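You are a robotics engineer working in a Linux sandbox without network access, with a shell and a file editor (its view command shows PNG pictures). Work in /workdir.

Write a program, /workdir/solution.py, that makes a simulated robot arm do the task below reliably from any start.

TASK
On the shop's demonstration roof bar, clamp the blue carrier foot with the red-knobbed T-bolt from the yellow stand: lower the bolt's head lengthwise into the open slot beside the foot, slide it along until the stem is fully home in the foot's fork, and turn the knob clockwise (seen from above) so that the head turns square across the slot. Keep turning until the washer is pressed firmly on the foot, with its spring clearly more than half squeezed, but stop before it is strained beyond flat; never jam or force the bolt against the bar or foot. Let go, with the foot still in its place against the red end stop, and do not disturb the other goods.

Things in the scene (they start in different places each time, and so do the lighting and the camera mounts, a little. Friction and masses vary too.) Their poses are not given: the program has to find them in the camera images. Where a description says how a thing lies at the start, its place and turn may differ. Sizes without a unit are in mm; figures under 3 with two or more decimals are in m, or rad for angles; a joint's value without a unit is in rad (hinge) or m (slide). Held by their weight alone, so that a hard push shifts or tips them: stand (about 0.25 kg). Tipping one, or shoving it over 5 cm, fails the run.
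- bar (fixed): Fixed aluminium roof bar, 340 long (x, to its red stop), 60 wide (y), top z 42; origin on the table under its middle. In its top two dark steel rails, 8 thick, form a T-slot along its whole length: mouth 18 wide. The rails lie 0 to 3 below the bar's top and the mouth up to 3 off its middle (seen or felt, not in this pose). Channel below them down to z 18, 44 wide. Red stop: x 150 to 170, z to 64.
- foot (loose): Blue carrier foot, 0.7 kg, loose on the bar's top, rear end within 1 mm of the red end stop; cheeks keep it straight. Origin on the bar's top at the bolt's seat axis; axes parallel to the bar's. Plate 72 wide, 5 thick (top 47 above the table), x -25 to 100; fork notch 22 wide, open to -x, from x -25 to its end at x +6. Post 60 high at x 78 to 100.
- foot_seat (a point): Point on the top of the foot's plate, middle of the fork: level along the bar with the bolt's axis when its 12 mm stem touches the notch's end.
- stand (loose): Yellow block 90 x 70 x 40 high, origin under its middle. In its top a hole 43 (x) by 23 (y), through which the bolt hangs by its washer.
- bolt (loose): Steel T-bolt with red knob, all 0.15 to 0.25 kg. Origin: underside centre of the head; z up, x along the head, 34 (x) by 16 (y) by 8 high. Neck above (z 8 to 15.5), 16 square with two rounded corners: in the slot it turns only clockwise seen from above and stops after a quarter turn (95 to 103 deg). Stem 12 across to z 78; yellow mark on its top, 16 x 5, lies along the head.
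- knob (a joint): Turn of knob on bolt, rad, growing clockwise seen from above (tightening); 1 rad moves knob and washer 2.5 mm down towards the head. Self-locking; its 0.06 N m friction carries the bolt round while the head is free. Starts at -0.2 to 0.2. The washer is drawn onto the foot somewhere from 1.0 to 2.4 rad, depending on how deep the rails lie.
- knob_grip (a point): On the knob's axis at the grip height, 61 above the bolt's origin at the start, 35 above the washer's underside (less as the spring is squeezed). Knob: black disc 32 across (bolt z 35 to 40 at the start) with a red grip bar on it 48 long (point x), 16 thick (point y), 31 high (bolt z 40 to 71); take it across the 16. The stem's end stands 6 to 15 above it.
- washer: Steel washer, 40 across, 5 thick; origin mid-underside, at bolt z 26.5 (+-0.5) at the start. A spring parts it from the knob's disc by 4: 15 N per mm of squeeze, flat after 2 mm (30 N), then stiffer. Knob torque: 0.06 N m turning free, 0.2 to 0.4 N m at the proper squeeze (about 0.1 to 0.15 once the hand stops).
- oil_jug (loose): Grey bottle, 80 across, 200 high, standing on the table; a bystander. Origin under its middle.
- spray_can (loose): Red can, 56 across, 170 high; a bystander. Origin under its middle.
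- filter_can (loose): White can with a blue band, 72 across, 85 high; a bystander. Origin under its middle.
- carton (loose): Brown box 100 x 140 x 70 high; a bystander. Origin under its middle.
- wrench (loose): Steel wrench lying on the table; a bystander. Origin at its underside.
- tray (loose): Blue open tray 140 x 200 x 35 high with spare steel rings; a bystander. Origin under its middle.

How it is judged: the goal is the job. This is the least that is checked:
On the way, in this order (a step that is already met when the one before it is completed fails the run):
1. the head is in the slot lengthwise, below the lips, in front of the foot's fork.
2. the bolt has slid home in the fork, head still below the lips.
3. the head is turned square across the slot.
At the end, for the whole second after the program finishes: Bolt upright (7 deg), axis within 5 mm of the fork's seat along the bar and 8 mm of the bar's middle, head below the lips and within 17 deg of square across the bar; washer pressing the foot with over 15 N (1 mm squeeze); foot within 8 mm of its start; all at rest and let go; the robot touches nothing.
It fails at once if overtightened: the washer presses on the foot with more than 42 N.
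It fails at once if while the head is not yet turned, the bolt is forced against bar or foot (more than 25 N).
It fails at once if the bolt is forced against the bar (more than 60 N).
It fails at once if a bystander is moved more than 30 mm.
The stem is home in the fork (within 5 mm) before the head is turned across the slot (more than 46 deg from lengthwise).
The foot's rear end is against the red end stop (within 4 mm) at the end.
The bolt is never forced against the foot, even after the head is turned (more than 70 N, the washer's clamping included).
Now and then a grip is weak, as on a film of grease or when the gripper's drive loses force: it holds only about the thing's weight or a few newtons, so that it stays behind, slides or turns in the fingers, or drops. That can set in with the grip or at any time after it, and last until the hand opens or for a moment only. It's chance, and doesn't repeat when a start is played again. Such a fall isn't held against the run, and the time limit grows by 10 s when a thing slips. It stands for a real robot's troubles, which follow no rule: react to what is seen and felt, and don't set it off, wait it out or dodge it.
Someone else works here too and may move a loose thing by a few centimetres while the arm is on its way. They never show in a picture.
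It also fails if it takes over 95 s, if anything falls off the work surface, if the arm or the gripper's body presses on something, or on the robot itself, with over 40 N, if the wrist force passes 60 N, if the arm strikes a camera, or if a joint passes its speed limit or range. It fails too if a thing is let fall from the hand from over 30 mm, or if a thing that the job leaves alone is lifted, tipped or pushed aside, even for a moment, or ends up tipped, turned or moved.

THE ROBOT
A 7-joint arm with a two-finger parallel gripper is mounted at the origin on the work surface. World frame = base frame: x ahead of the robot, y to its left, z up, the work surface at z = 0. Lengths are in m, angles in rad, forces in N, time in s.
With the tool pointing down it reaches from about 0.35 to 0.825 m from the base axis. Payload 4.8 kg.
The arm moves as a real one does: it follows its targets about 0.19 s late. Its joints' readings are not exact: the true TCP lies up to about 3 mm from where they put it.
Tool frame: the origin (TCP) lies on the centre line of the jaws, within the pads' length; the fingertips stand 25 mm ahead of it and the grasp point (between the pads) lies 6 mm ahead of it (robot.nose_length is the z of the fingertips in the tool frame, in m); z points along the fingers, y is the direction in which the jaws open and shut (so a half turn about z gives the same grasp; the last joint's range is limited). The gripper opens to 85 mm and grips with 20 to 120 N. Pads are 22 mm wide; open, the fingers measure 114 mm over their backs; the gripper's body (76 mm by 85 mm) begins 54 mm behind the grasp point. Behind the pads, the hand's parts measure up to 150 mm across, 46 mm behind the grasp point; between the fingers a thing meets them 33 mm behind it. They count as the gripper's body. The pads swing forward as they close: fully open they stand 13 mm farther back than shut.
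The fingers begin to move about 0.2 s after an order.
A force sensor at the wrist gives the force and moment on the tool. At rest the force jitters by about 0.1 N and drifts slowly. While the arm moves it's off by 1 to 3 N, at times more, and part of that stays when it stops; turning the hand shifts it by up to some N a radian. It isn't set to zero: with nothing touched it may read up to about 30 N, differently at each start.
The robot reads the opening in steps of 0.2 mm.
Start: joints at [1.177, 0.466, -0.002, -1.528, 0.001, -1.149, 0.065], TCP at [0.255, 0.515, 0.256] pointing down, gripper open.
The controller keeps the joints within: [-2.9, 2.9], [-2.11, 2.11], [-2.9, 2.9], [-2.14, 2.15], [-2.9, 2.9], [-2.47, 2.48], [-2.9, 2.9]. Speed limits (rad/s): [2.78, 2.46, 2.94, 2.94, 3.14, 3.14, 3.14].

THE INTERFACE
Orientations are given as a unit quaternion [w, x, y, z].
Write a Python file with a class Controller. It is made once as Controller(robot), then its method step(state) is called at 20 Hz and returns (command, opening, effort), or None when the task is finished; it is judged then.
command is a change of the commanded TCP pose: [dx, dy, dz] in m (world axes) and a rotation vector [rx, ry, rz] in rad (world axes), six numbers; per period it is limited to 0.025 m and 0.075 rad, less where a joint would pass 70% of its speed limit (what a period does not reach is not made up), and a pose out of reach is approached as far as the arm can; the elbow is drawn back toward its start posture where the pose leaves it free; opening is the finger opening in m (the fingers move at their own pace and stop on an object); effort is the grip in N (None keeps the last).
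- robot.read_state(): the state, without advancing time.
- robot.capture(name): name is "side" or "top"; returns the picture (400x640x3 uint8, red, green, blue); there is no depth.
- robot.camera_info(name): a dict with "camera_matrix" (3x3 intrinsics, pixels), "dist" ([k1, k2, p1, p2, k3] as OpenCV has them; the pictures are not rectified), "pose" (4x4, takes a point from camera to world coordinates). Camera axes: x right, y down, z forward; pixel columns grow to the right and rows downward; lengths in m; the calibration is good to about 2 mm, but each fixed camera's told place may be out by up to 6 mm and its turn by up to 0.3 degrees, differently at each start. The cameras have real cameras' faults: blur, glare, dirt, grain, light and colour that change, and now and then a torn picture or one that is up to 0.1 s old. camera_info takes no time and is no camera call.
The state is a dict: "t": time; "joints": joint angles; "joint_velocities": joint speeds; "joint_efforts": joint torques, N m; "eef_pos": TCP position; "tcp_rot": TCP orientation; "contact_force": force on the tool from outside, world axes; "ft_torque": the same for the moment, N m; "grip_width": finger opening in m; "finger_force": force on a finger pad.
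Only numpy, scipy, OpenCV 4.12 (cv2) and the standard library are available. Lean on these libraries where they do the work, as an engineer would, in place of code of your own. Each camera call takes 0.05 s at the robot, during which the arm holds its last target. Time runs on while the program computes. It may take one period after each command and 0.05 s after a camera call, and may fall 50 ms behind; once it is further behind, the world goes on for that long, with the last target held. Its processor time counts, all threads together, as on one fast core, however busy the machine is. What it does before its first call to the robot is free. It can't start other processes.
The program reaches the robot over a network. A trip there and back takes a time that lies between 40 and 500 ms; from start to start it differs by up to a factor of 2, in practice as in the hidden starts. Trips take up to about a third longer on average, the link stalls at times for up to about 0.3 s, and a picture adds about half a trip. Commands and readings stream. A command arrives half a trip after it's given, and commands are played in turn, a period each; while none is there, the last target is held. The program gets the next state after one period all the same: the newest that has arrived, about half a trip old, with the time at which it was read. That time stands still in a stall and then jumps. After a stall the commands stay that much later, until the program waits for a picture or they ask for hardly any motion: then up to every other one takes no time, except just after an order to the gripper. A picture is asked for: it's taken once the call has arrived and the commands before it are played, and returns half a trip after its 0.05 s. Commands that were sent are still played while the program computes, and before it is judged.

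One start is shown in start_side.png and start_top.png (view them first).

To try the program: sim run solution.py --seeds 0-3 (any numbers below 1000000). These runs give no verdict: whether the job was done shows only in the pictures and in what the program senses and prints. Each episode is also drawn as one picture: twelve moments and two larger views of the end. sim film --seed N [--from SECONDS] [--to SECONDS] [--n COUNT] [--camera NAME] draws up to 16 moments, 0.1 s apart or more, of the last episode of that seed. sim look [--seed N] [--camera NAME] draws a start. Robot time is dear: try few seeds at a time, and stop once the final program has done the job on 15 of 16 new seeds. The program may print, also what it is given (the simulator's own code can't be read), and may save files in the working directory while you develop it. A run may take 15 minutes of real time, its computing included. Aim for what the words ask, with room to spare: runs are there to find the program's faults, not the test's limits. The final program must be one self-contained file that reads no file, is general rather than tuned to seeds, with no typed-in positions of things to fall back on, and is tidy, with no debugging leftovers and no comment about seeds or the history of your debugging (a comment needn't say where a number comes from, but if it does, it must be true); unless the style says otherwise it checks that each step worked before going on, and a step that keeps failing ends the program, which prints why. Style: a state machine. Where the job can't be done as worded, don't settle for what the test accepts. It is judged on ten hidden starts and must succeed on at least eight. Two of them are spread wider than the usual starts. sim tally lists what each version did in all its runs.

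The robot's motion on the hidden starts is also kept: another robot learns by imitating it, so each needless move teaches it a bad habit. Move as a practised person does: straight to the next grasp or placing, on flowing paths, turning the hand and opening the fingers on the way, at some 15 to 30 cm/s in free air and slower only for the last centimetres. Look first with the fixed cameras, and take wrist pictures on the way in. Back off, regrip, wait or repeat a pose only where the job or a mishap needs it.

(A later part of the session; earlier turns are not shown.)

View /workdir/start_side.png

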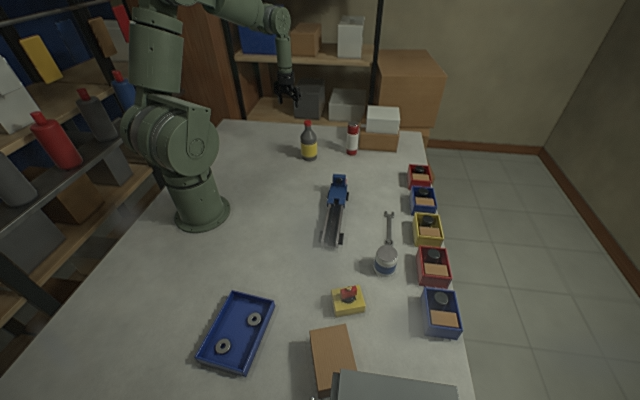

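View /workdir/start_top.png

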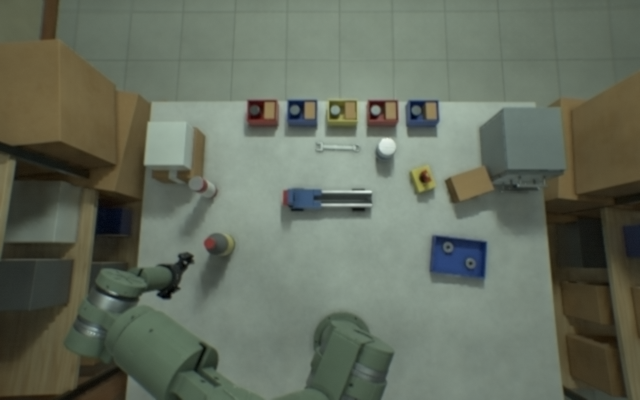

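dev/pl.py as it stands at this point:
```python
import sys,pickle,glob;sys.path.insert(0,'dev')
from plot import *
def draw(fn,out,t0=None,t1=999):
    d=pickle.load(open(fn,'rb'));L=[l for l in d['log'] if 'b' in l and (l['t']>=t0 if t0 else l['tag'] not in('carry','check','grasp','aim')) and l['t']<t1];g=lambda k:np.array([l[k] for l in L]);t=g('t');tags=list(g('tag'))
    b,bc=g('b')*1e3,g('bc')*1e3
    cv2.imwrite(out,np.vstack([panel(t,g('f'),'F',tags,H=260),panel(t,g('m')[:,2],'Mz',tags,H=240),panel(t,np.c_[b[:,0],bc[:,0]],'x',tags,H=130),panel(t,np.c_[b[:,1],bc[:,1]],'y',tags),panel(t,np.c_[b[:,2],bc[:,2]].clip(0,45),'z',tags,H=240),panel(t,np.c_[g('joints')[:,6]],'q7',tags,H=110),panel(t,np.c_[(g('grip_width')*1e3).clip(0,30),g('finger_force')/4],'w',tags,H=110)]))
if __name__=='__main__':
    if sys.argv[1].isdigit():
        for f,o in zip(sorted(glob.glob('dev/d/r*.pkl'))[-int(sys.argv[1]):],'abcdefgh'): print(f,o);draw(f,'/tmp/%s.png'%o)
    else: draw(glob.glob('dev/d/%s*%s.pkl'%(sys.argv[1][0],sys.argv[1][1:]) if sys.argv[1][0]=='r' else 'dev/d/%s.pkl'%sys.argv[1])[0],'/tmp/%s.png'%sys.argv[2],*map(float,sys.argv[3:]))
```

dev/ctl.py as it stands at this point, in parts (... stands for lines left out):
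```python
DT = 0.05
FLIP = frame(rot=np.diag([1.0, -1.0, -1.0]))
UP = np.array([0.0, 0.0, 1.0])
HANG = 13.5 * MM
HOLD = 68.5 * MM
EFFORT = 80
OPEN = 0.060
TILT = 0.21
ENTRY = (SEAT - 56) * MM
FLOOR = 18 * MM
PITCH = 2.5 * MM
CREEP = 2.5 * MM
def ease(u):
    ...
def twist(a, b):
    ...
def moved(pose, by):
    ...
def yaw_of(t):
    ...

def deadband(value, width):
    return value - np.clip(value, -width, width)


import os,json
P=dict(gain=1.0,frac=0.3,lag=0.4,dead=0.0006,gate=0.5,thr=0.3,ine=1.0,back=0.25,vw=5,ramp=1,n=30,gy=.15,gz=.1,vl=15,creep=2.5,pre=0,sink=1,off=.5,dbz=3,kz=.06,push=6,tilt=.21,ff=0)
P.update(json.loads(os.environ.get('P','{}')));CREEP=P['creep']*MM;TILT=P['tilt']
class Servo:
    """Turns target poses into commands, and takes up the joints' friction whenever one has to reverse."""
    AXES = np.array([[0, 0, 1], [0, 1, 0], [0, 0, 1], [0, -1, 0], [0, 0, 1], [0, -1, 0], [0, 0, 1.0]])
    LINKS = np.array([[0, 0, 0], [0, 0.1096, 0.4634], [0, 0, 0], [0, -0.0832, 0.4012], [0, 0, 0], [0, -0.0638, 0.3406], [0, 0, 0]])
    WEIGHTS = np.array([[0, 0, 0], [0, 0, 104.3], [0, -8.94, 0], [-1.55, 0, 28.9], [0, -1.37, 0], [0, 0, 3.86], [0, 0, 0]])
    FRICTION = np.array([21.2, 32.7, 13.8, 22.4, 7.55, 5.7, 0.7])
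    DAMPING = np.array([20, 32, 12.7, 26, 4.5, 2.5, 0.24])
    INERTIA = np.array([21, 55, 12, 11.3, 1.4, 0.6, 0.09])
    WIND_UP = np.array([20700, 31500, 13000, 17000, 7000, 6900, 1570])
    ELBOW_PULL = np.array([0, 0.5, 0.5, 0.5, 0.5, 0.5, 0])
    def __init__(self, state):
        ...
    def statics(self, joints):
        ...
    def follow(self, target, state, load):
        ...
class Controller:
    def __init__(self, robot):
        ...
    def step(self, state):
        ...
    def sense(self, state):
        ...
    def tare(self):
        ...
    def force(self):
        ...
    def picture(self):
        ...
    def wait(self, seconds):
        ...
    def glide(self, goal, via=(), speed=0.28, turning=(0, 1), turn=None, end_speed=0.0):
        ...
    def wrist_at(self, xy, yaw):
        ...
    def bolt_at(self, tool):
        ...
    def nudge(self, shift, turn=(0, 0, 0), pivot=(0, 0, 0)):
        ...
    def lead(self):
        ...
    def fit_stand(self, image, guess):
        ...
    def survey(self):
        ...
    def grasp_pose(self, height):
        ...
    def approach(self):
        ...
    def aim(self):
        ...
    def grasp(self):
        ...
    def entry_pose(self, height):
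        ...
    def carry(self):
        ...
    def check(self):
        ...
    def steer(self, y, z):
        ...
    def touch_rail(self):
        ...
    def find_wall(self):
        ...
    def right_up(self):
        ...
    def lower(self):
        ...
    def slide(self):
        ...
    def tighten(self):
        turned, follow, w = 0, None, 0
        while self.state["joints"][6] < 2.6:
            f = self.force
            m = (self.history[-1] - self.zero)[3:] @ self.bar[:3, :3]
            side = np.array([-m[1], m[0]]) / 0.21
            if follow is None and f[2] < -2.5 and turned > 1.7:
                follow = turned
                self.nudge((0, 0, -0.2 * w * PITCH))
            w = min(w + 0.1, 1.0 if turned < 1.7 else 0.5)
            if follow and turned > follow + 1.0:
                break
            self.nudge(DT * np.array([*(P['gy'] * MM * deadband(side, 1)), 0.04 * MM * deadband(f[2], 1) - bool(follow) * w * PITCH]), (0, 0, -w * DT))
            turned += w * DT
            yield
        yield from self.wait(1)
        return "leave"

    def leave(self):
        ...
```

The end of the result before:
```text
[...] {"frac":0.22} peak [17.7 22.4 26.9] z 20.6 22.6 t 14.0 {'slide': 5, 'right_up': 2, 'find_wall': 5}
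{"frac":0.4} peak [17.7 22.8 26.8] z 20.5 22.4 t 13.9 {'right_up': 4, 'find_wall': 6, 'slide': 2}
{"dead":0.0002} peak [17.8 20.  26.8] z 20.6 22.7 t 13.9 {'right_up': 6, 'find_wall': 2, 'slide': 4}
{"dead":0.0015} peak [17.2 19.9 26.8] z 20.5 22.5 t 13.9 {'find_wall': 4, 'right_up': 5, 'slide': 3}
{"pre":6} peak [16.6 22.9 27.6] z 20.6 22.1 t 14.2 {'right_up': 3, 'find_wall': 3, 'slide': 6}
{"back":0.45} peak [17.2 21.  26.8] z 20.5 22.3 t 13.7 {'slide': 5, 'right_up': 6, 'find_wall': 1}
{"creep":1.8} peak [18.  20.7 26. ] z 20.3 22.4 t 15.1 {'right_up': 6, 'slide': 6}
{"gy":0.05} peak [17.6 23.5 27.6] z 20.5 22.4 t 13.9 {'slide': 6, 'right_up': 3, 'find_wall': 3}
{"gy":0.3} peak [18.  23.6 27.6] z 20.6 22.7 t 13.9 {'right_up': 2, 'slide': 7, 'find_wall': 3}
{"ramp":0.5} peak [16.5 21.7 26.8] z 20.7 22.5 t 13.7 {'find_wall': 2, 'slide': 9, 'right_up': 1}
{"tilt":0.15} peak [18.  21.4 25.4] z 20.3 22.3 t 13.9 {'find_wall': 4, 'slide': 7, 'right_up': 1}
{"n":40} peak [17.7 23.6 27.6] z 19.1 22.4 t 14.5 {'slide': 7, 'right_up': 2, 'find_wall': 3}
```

```bash
cd /workdir; export OMP_NUM_THREADS=1; P='{"ine":0,"lag":0.7,"pre":5,"back":0.4,"ramp":0.6}' python3 dev/mysim.py 0-39 tighten | tee /tmp/o; set -- $(grep "^[0-9]" /tmp/o | sed "s/{'peak': //;s/,//" | sort -k2 -n -r | cut -d' ' -f1); python3 dev/pl.py m$1 a;  python3 dev/pl.py m$3 b; echo $1 $3
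```

View /tmp/a.png

View /tmp/b.png

```text
12 {'peak': 20.2, 'zmax': 21.5, 'zmin': 21.2, 'peak2': 0.0, 'peakat': 'right_up', 't': 13.6, 'end': 'tighten', 'x': 1.2, 'sq': -3.4}
15 {'peak': 19.5, 'zmax': 21.6, 'zmin': 20.9, 'peak2': 0.0, 'peakat': 'slide', 't': 13.7, 'end': 'tighten', 'x': 1.5, 'sq': -3.0}
16 {'peak': 18.8, 'zmax': 21.8, 'zmin': 20.8, 'peak2': 0.0, 'peakat': 'right_up', 't': 14.3, 'end': 'tighten', 'x': 1.2, 'sq': -2.7}
19 {'peak': 21.5, 'zmax': 21.4, 'zmin': 21.1, 'peak2': 0.0, 'peakat': 'slide', 't': 15.2, 'end': 'tighten', 'x': 1.4, 'sq': -3.2}
23 {'peak': 22.9, 'zmax': 21.8, 'zmin': 21.5, 'peak2': 0.0, 'peakat': 'slide', 't': 14.2, 'end': 'tighten', 'x': 1.4, 'sq': -5.0}
29 {'peak': 26.8, 'zmax': 21.6, 'zmin': 20.8, 'peak2': 0.0, 'peakat': 'find_wall', 't': 13.7, 'end': 'tighten', 'x': 1.3, 'sq': -4.2}
peak [10.79 13.69 16.52 19.53 26.8 ]
peak2 [0. 0. 0. 0. 0.]
zmax [21.26 21.54 21.76 22.05 22.33]
zmin [20.54 20.71 21.14 21.48 21.69]
t [12.3  13.2  13.92 15.15 15.4 ]
x [0.87 0.98 1.2  1.42 1.76]
sq [-5.79 -5.28 -3.67 -2.67 -2.11]
29 19
```

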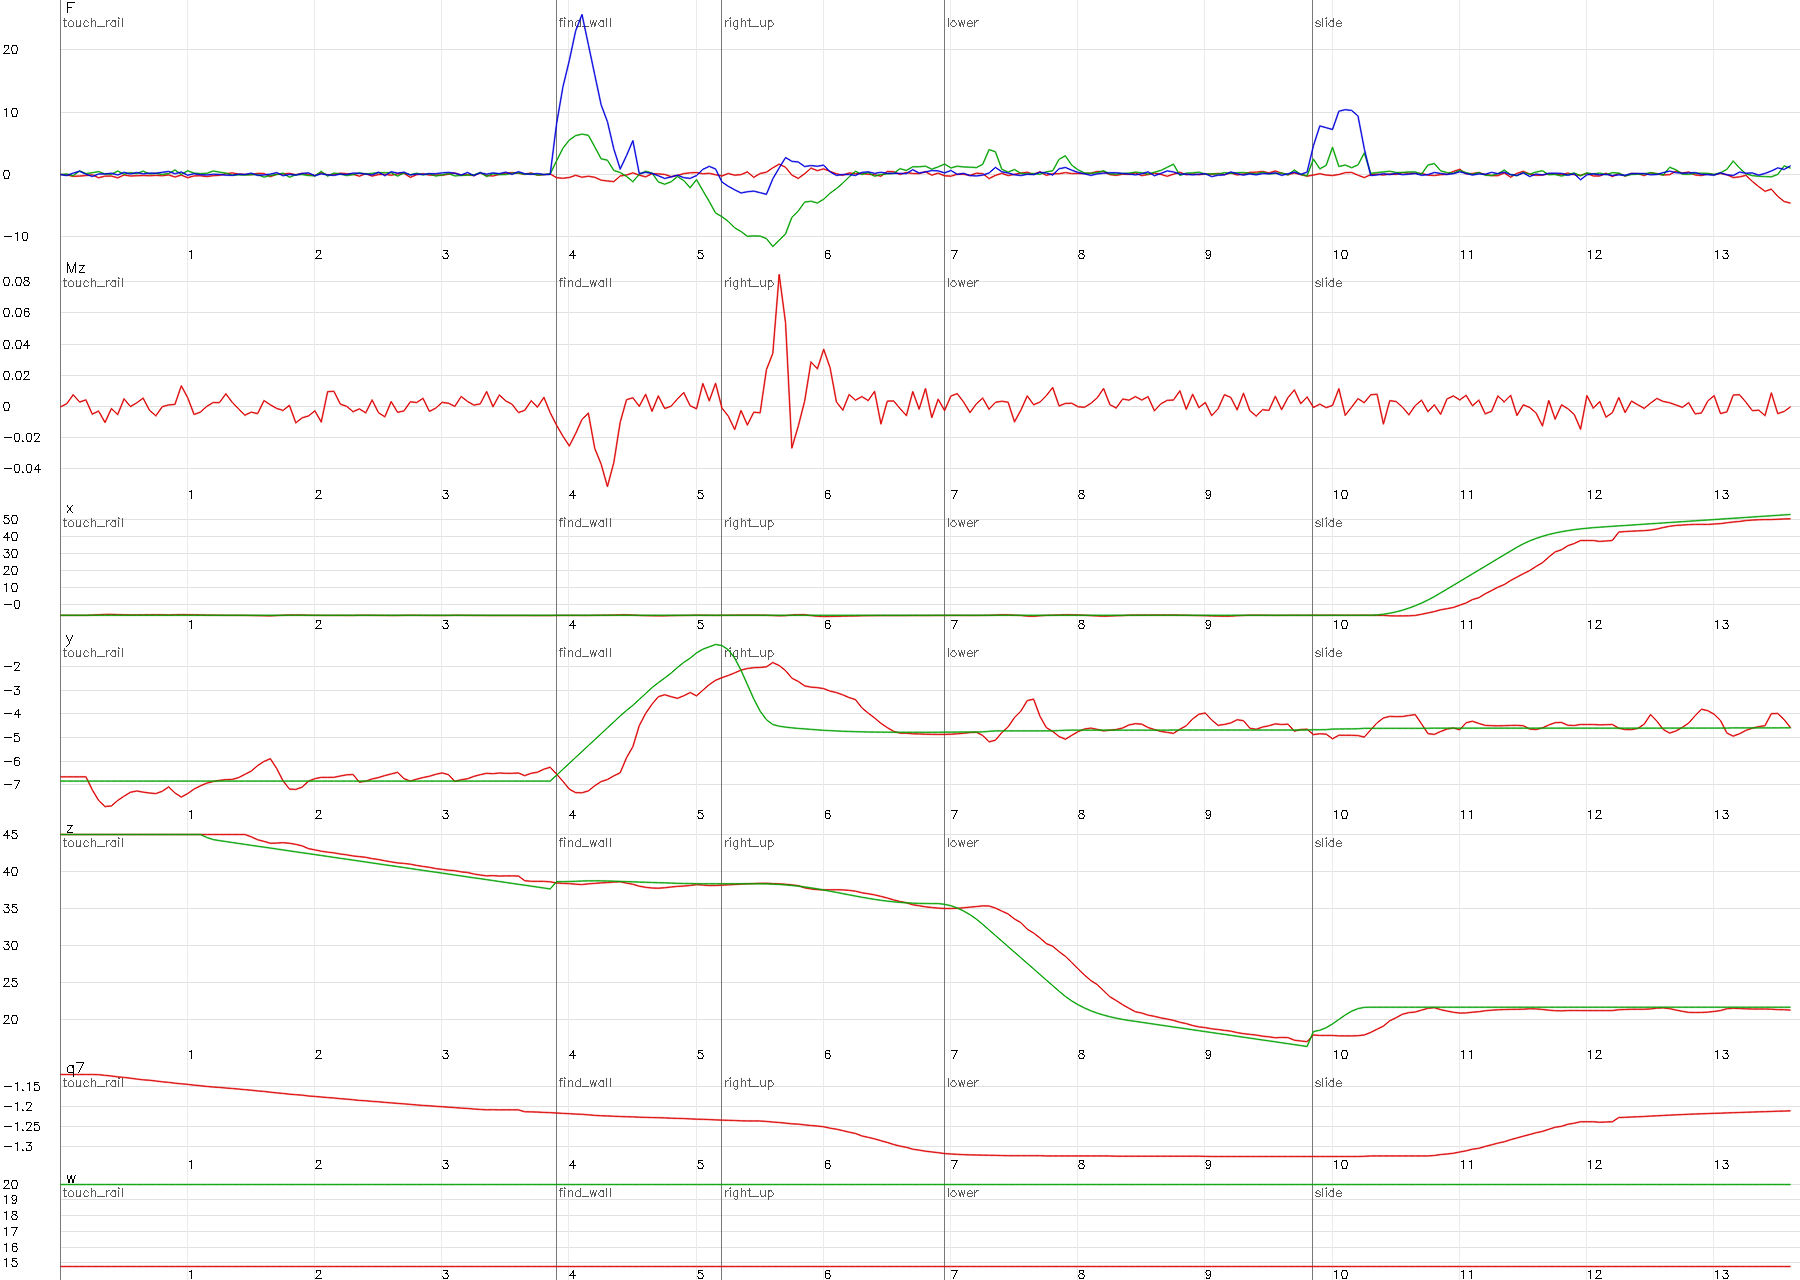

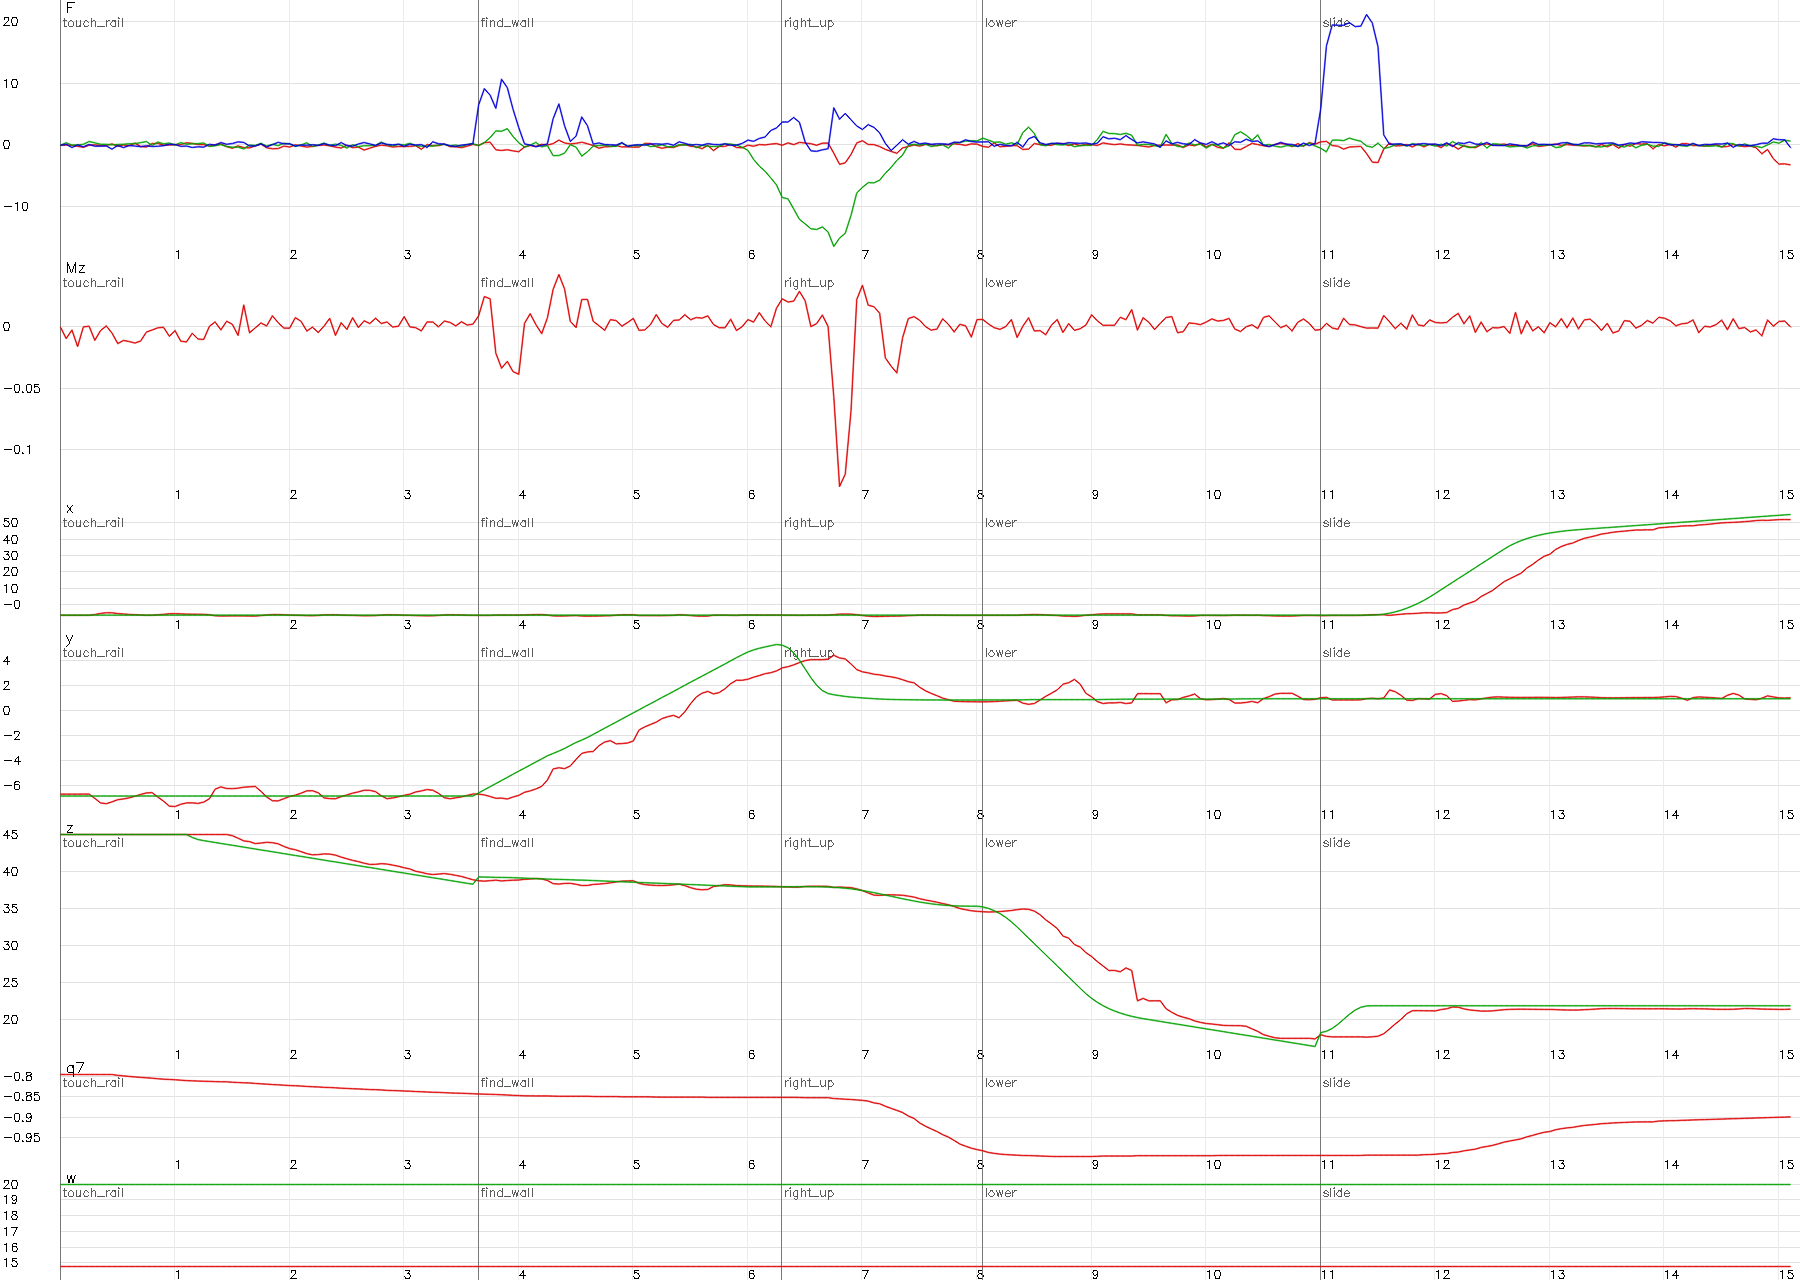

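```bash
cd /workdir; sed -i "s/^P.update(json/P.update(ine=0,lag=.7,pre=4,back=.4,ramp=.7,dead=.001);P.update(json/; s/turned > follow + 1.0/turned > follow + 1.3/" dev/ctl.py; cat dev/vis.py dev/ctl.py dev/wrap.py > dev/run.py; sim run dev/run.py --seeds 4,8,0,5; python3 dev/pl.py 4
```

View /tmp/a.png

View /tmp/b.png

View /tmp/c.png

View /tmp/d.png

```text
seed 4: ran (28.49 s, 0.78 s of it while the program computed)
  peaks (forces smoothed over 0.04 s; joint_speed as a share of its limit): {'wrist_N': 44.32, 'joint_speed': 0.29}
  printed:
    id r1799221676641546372
    survey@0.0 approach@0.7 aim@4.2 grasp@4.5 carry@7.0 check@9.5 touch_rail@9.8 find_wall@12.5 right_up@14.7 lower@16.4 slide@18.1 tighten@19.2 leave@25.3
    bar [ 623.2   96.5 1325.8] [ 621.4  100.1 1320. ]
    stand [ 554.9 -161.1 -262.4    2.7   -1.5  -93.9] [ 555.5 -160.8 -270.2    2.4   -2.1   -2.2]
    shift [-5.4 -2.7  0. ] [-4.6 -5.3  1.2]
    bias [-0.5  0.1 -0.6]
    rail [-5.5 -7.  41.5]
    wall [-5.5  1.3 41. ]
    floor [-7.2  2.3 18.2]
    home [-6.1  1.1 18. ]
seed 8: ran (30.45 s, 0.83 s of it while the program computed)
  peaks (forces smoothed over 0.04 s; joint_speed as a share of its limit): {'wrist_N': 37.29, 'joint_speed': 0.35}
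  printed:
    id r1799221676226335568
    survey@0.0 approach@0.8 aim@4.2 grasp@4.5 carry@7.1 check@10.2 touch_rail@10.5 find_wall@14.0 right_up@15.9 lower@17.6 slide@19.7 tighten@20.8 leave@27.1
    bar [ 570.9  121.5 1744. ] [ 572.6  133.  1746.5]
    stand [ 534.2 -148.5 -169.     0.7   -1.2 -171. ] [ 534.3 -148.5 -168.     1.5   -1.4  -86.7]
    shift [-3.8 -6.3  0. ] [ -1.6 -11.8  -1.1]
    bias [-0.4  0.3 -1. ]
    rail [-5.6 -7.1 40.1]
    wall [-5.6 -0.5 39.1]
    floor [-3.1  0.  18.1]
    home [-2.5 -0.5 18. ]
seed 0: ran (30.24 s, 0.79 s of it while the program computed)
  peaks (forces smoothed over 0.04 s; joint_speed as a share of its limit): {'wrist_N': 47.43, 'joint_speed': 0.3}
  printed:
    id r1799221676598472793
    survey@0.0 approach@0.7 aim@4.5 grasp@4.7 carry@7.2 check@10.1 touch_rail@10.4 find_wall@12.8 right_up@15.9 lower@17.6 slide@19.4 tighten@20.5 leave@26.8
    bar [ 585.7   19.7 1285.7] [ 590.8   25.6 1274.2]
    stand [ 526.8 -251.8 -537.     2.2   -0.3  162.2] [ 526.9 -251.8 -536.3    2.6   -0.1  179.7]
    shift [-4.  -0.4  0. ] [-3.  -4.6  0.8]
    bias [-0.5  0.1 -0.7]
    rail [-5.5 -7.  42.6]
    wall [-5.4  6.3 41.1]
    floor [-7.7  6.5 18.8]
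    home [-7.   5.5 17.9]
seed 5: ran (29.63 s, 0.73 s of it while the program computed)
  peaks (forces smoothed over 0.04 s; joint_speed as a share of its limit): {'wrist_N': 32.83, 'joint_speed': 0.3}
  printed:
    id r1799221677027546132
    survey@0.0 approach@0.9 aim@4.5 grasp@4.8 carry@7.2 check@9.2 touch_rail@9.5 find_wall@12.7 right_up@15.0 lower@16.7 slide@19.0 tighten@20.1 leave@26.3
    bar [ 688.9   22.4 1692.6] [ 688.4   24.3 1687.7]
    stand [ 577.7 -159.3  829.4   -1.7    0.3    8.6] [ 577.6 -159.4  833.3   -1.9    0.4   -5.3]
    shift [-4.6  2.1  0. ] [-3.1  1.3 -2. ]
    bias [-0.4  0.3 -0.6]
    rail [-5.6 -7.1 40.6]
    wall [-5.6  2.1 39.7]
    floor [-5.6  0.3 18.8]
    home [-5.1  0.8 17.8]
seed 0 drawn, picture: /workdir/pics/film_23_0.png
seed 4 drawn, picture: /workdir/pics/film_23_4.png
seed 5 drawn, picture: /workdir/pics/film_23_5.png
seed 8 drawn, picture: /workdir/pics/film_23_8.png
4 run
dev/d/r1799221676226335568.pkl a
dev/d/r1799221676598472793.pkl b
dev/d/r1799221676641546372.pkl c
dev/d/r1799221677027546132.pkl d
```

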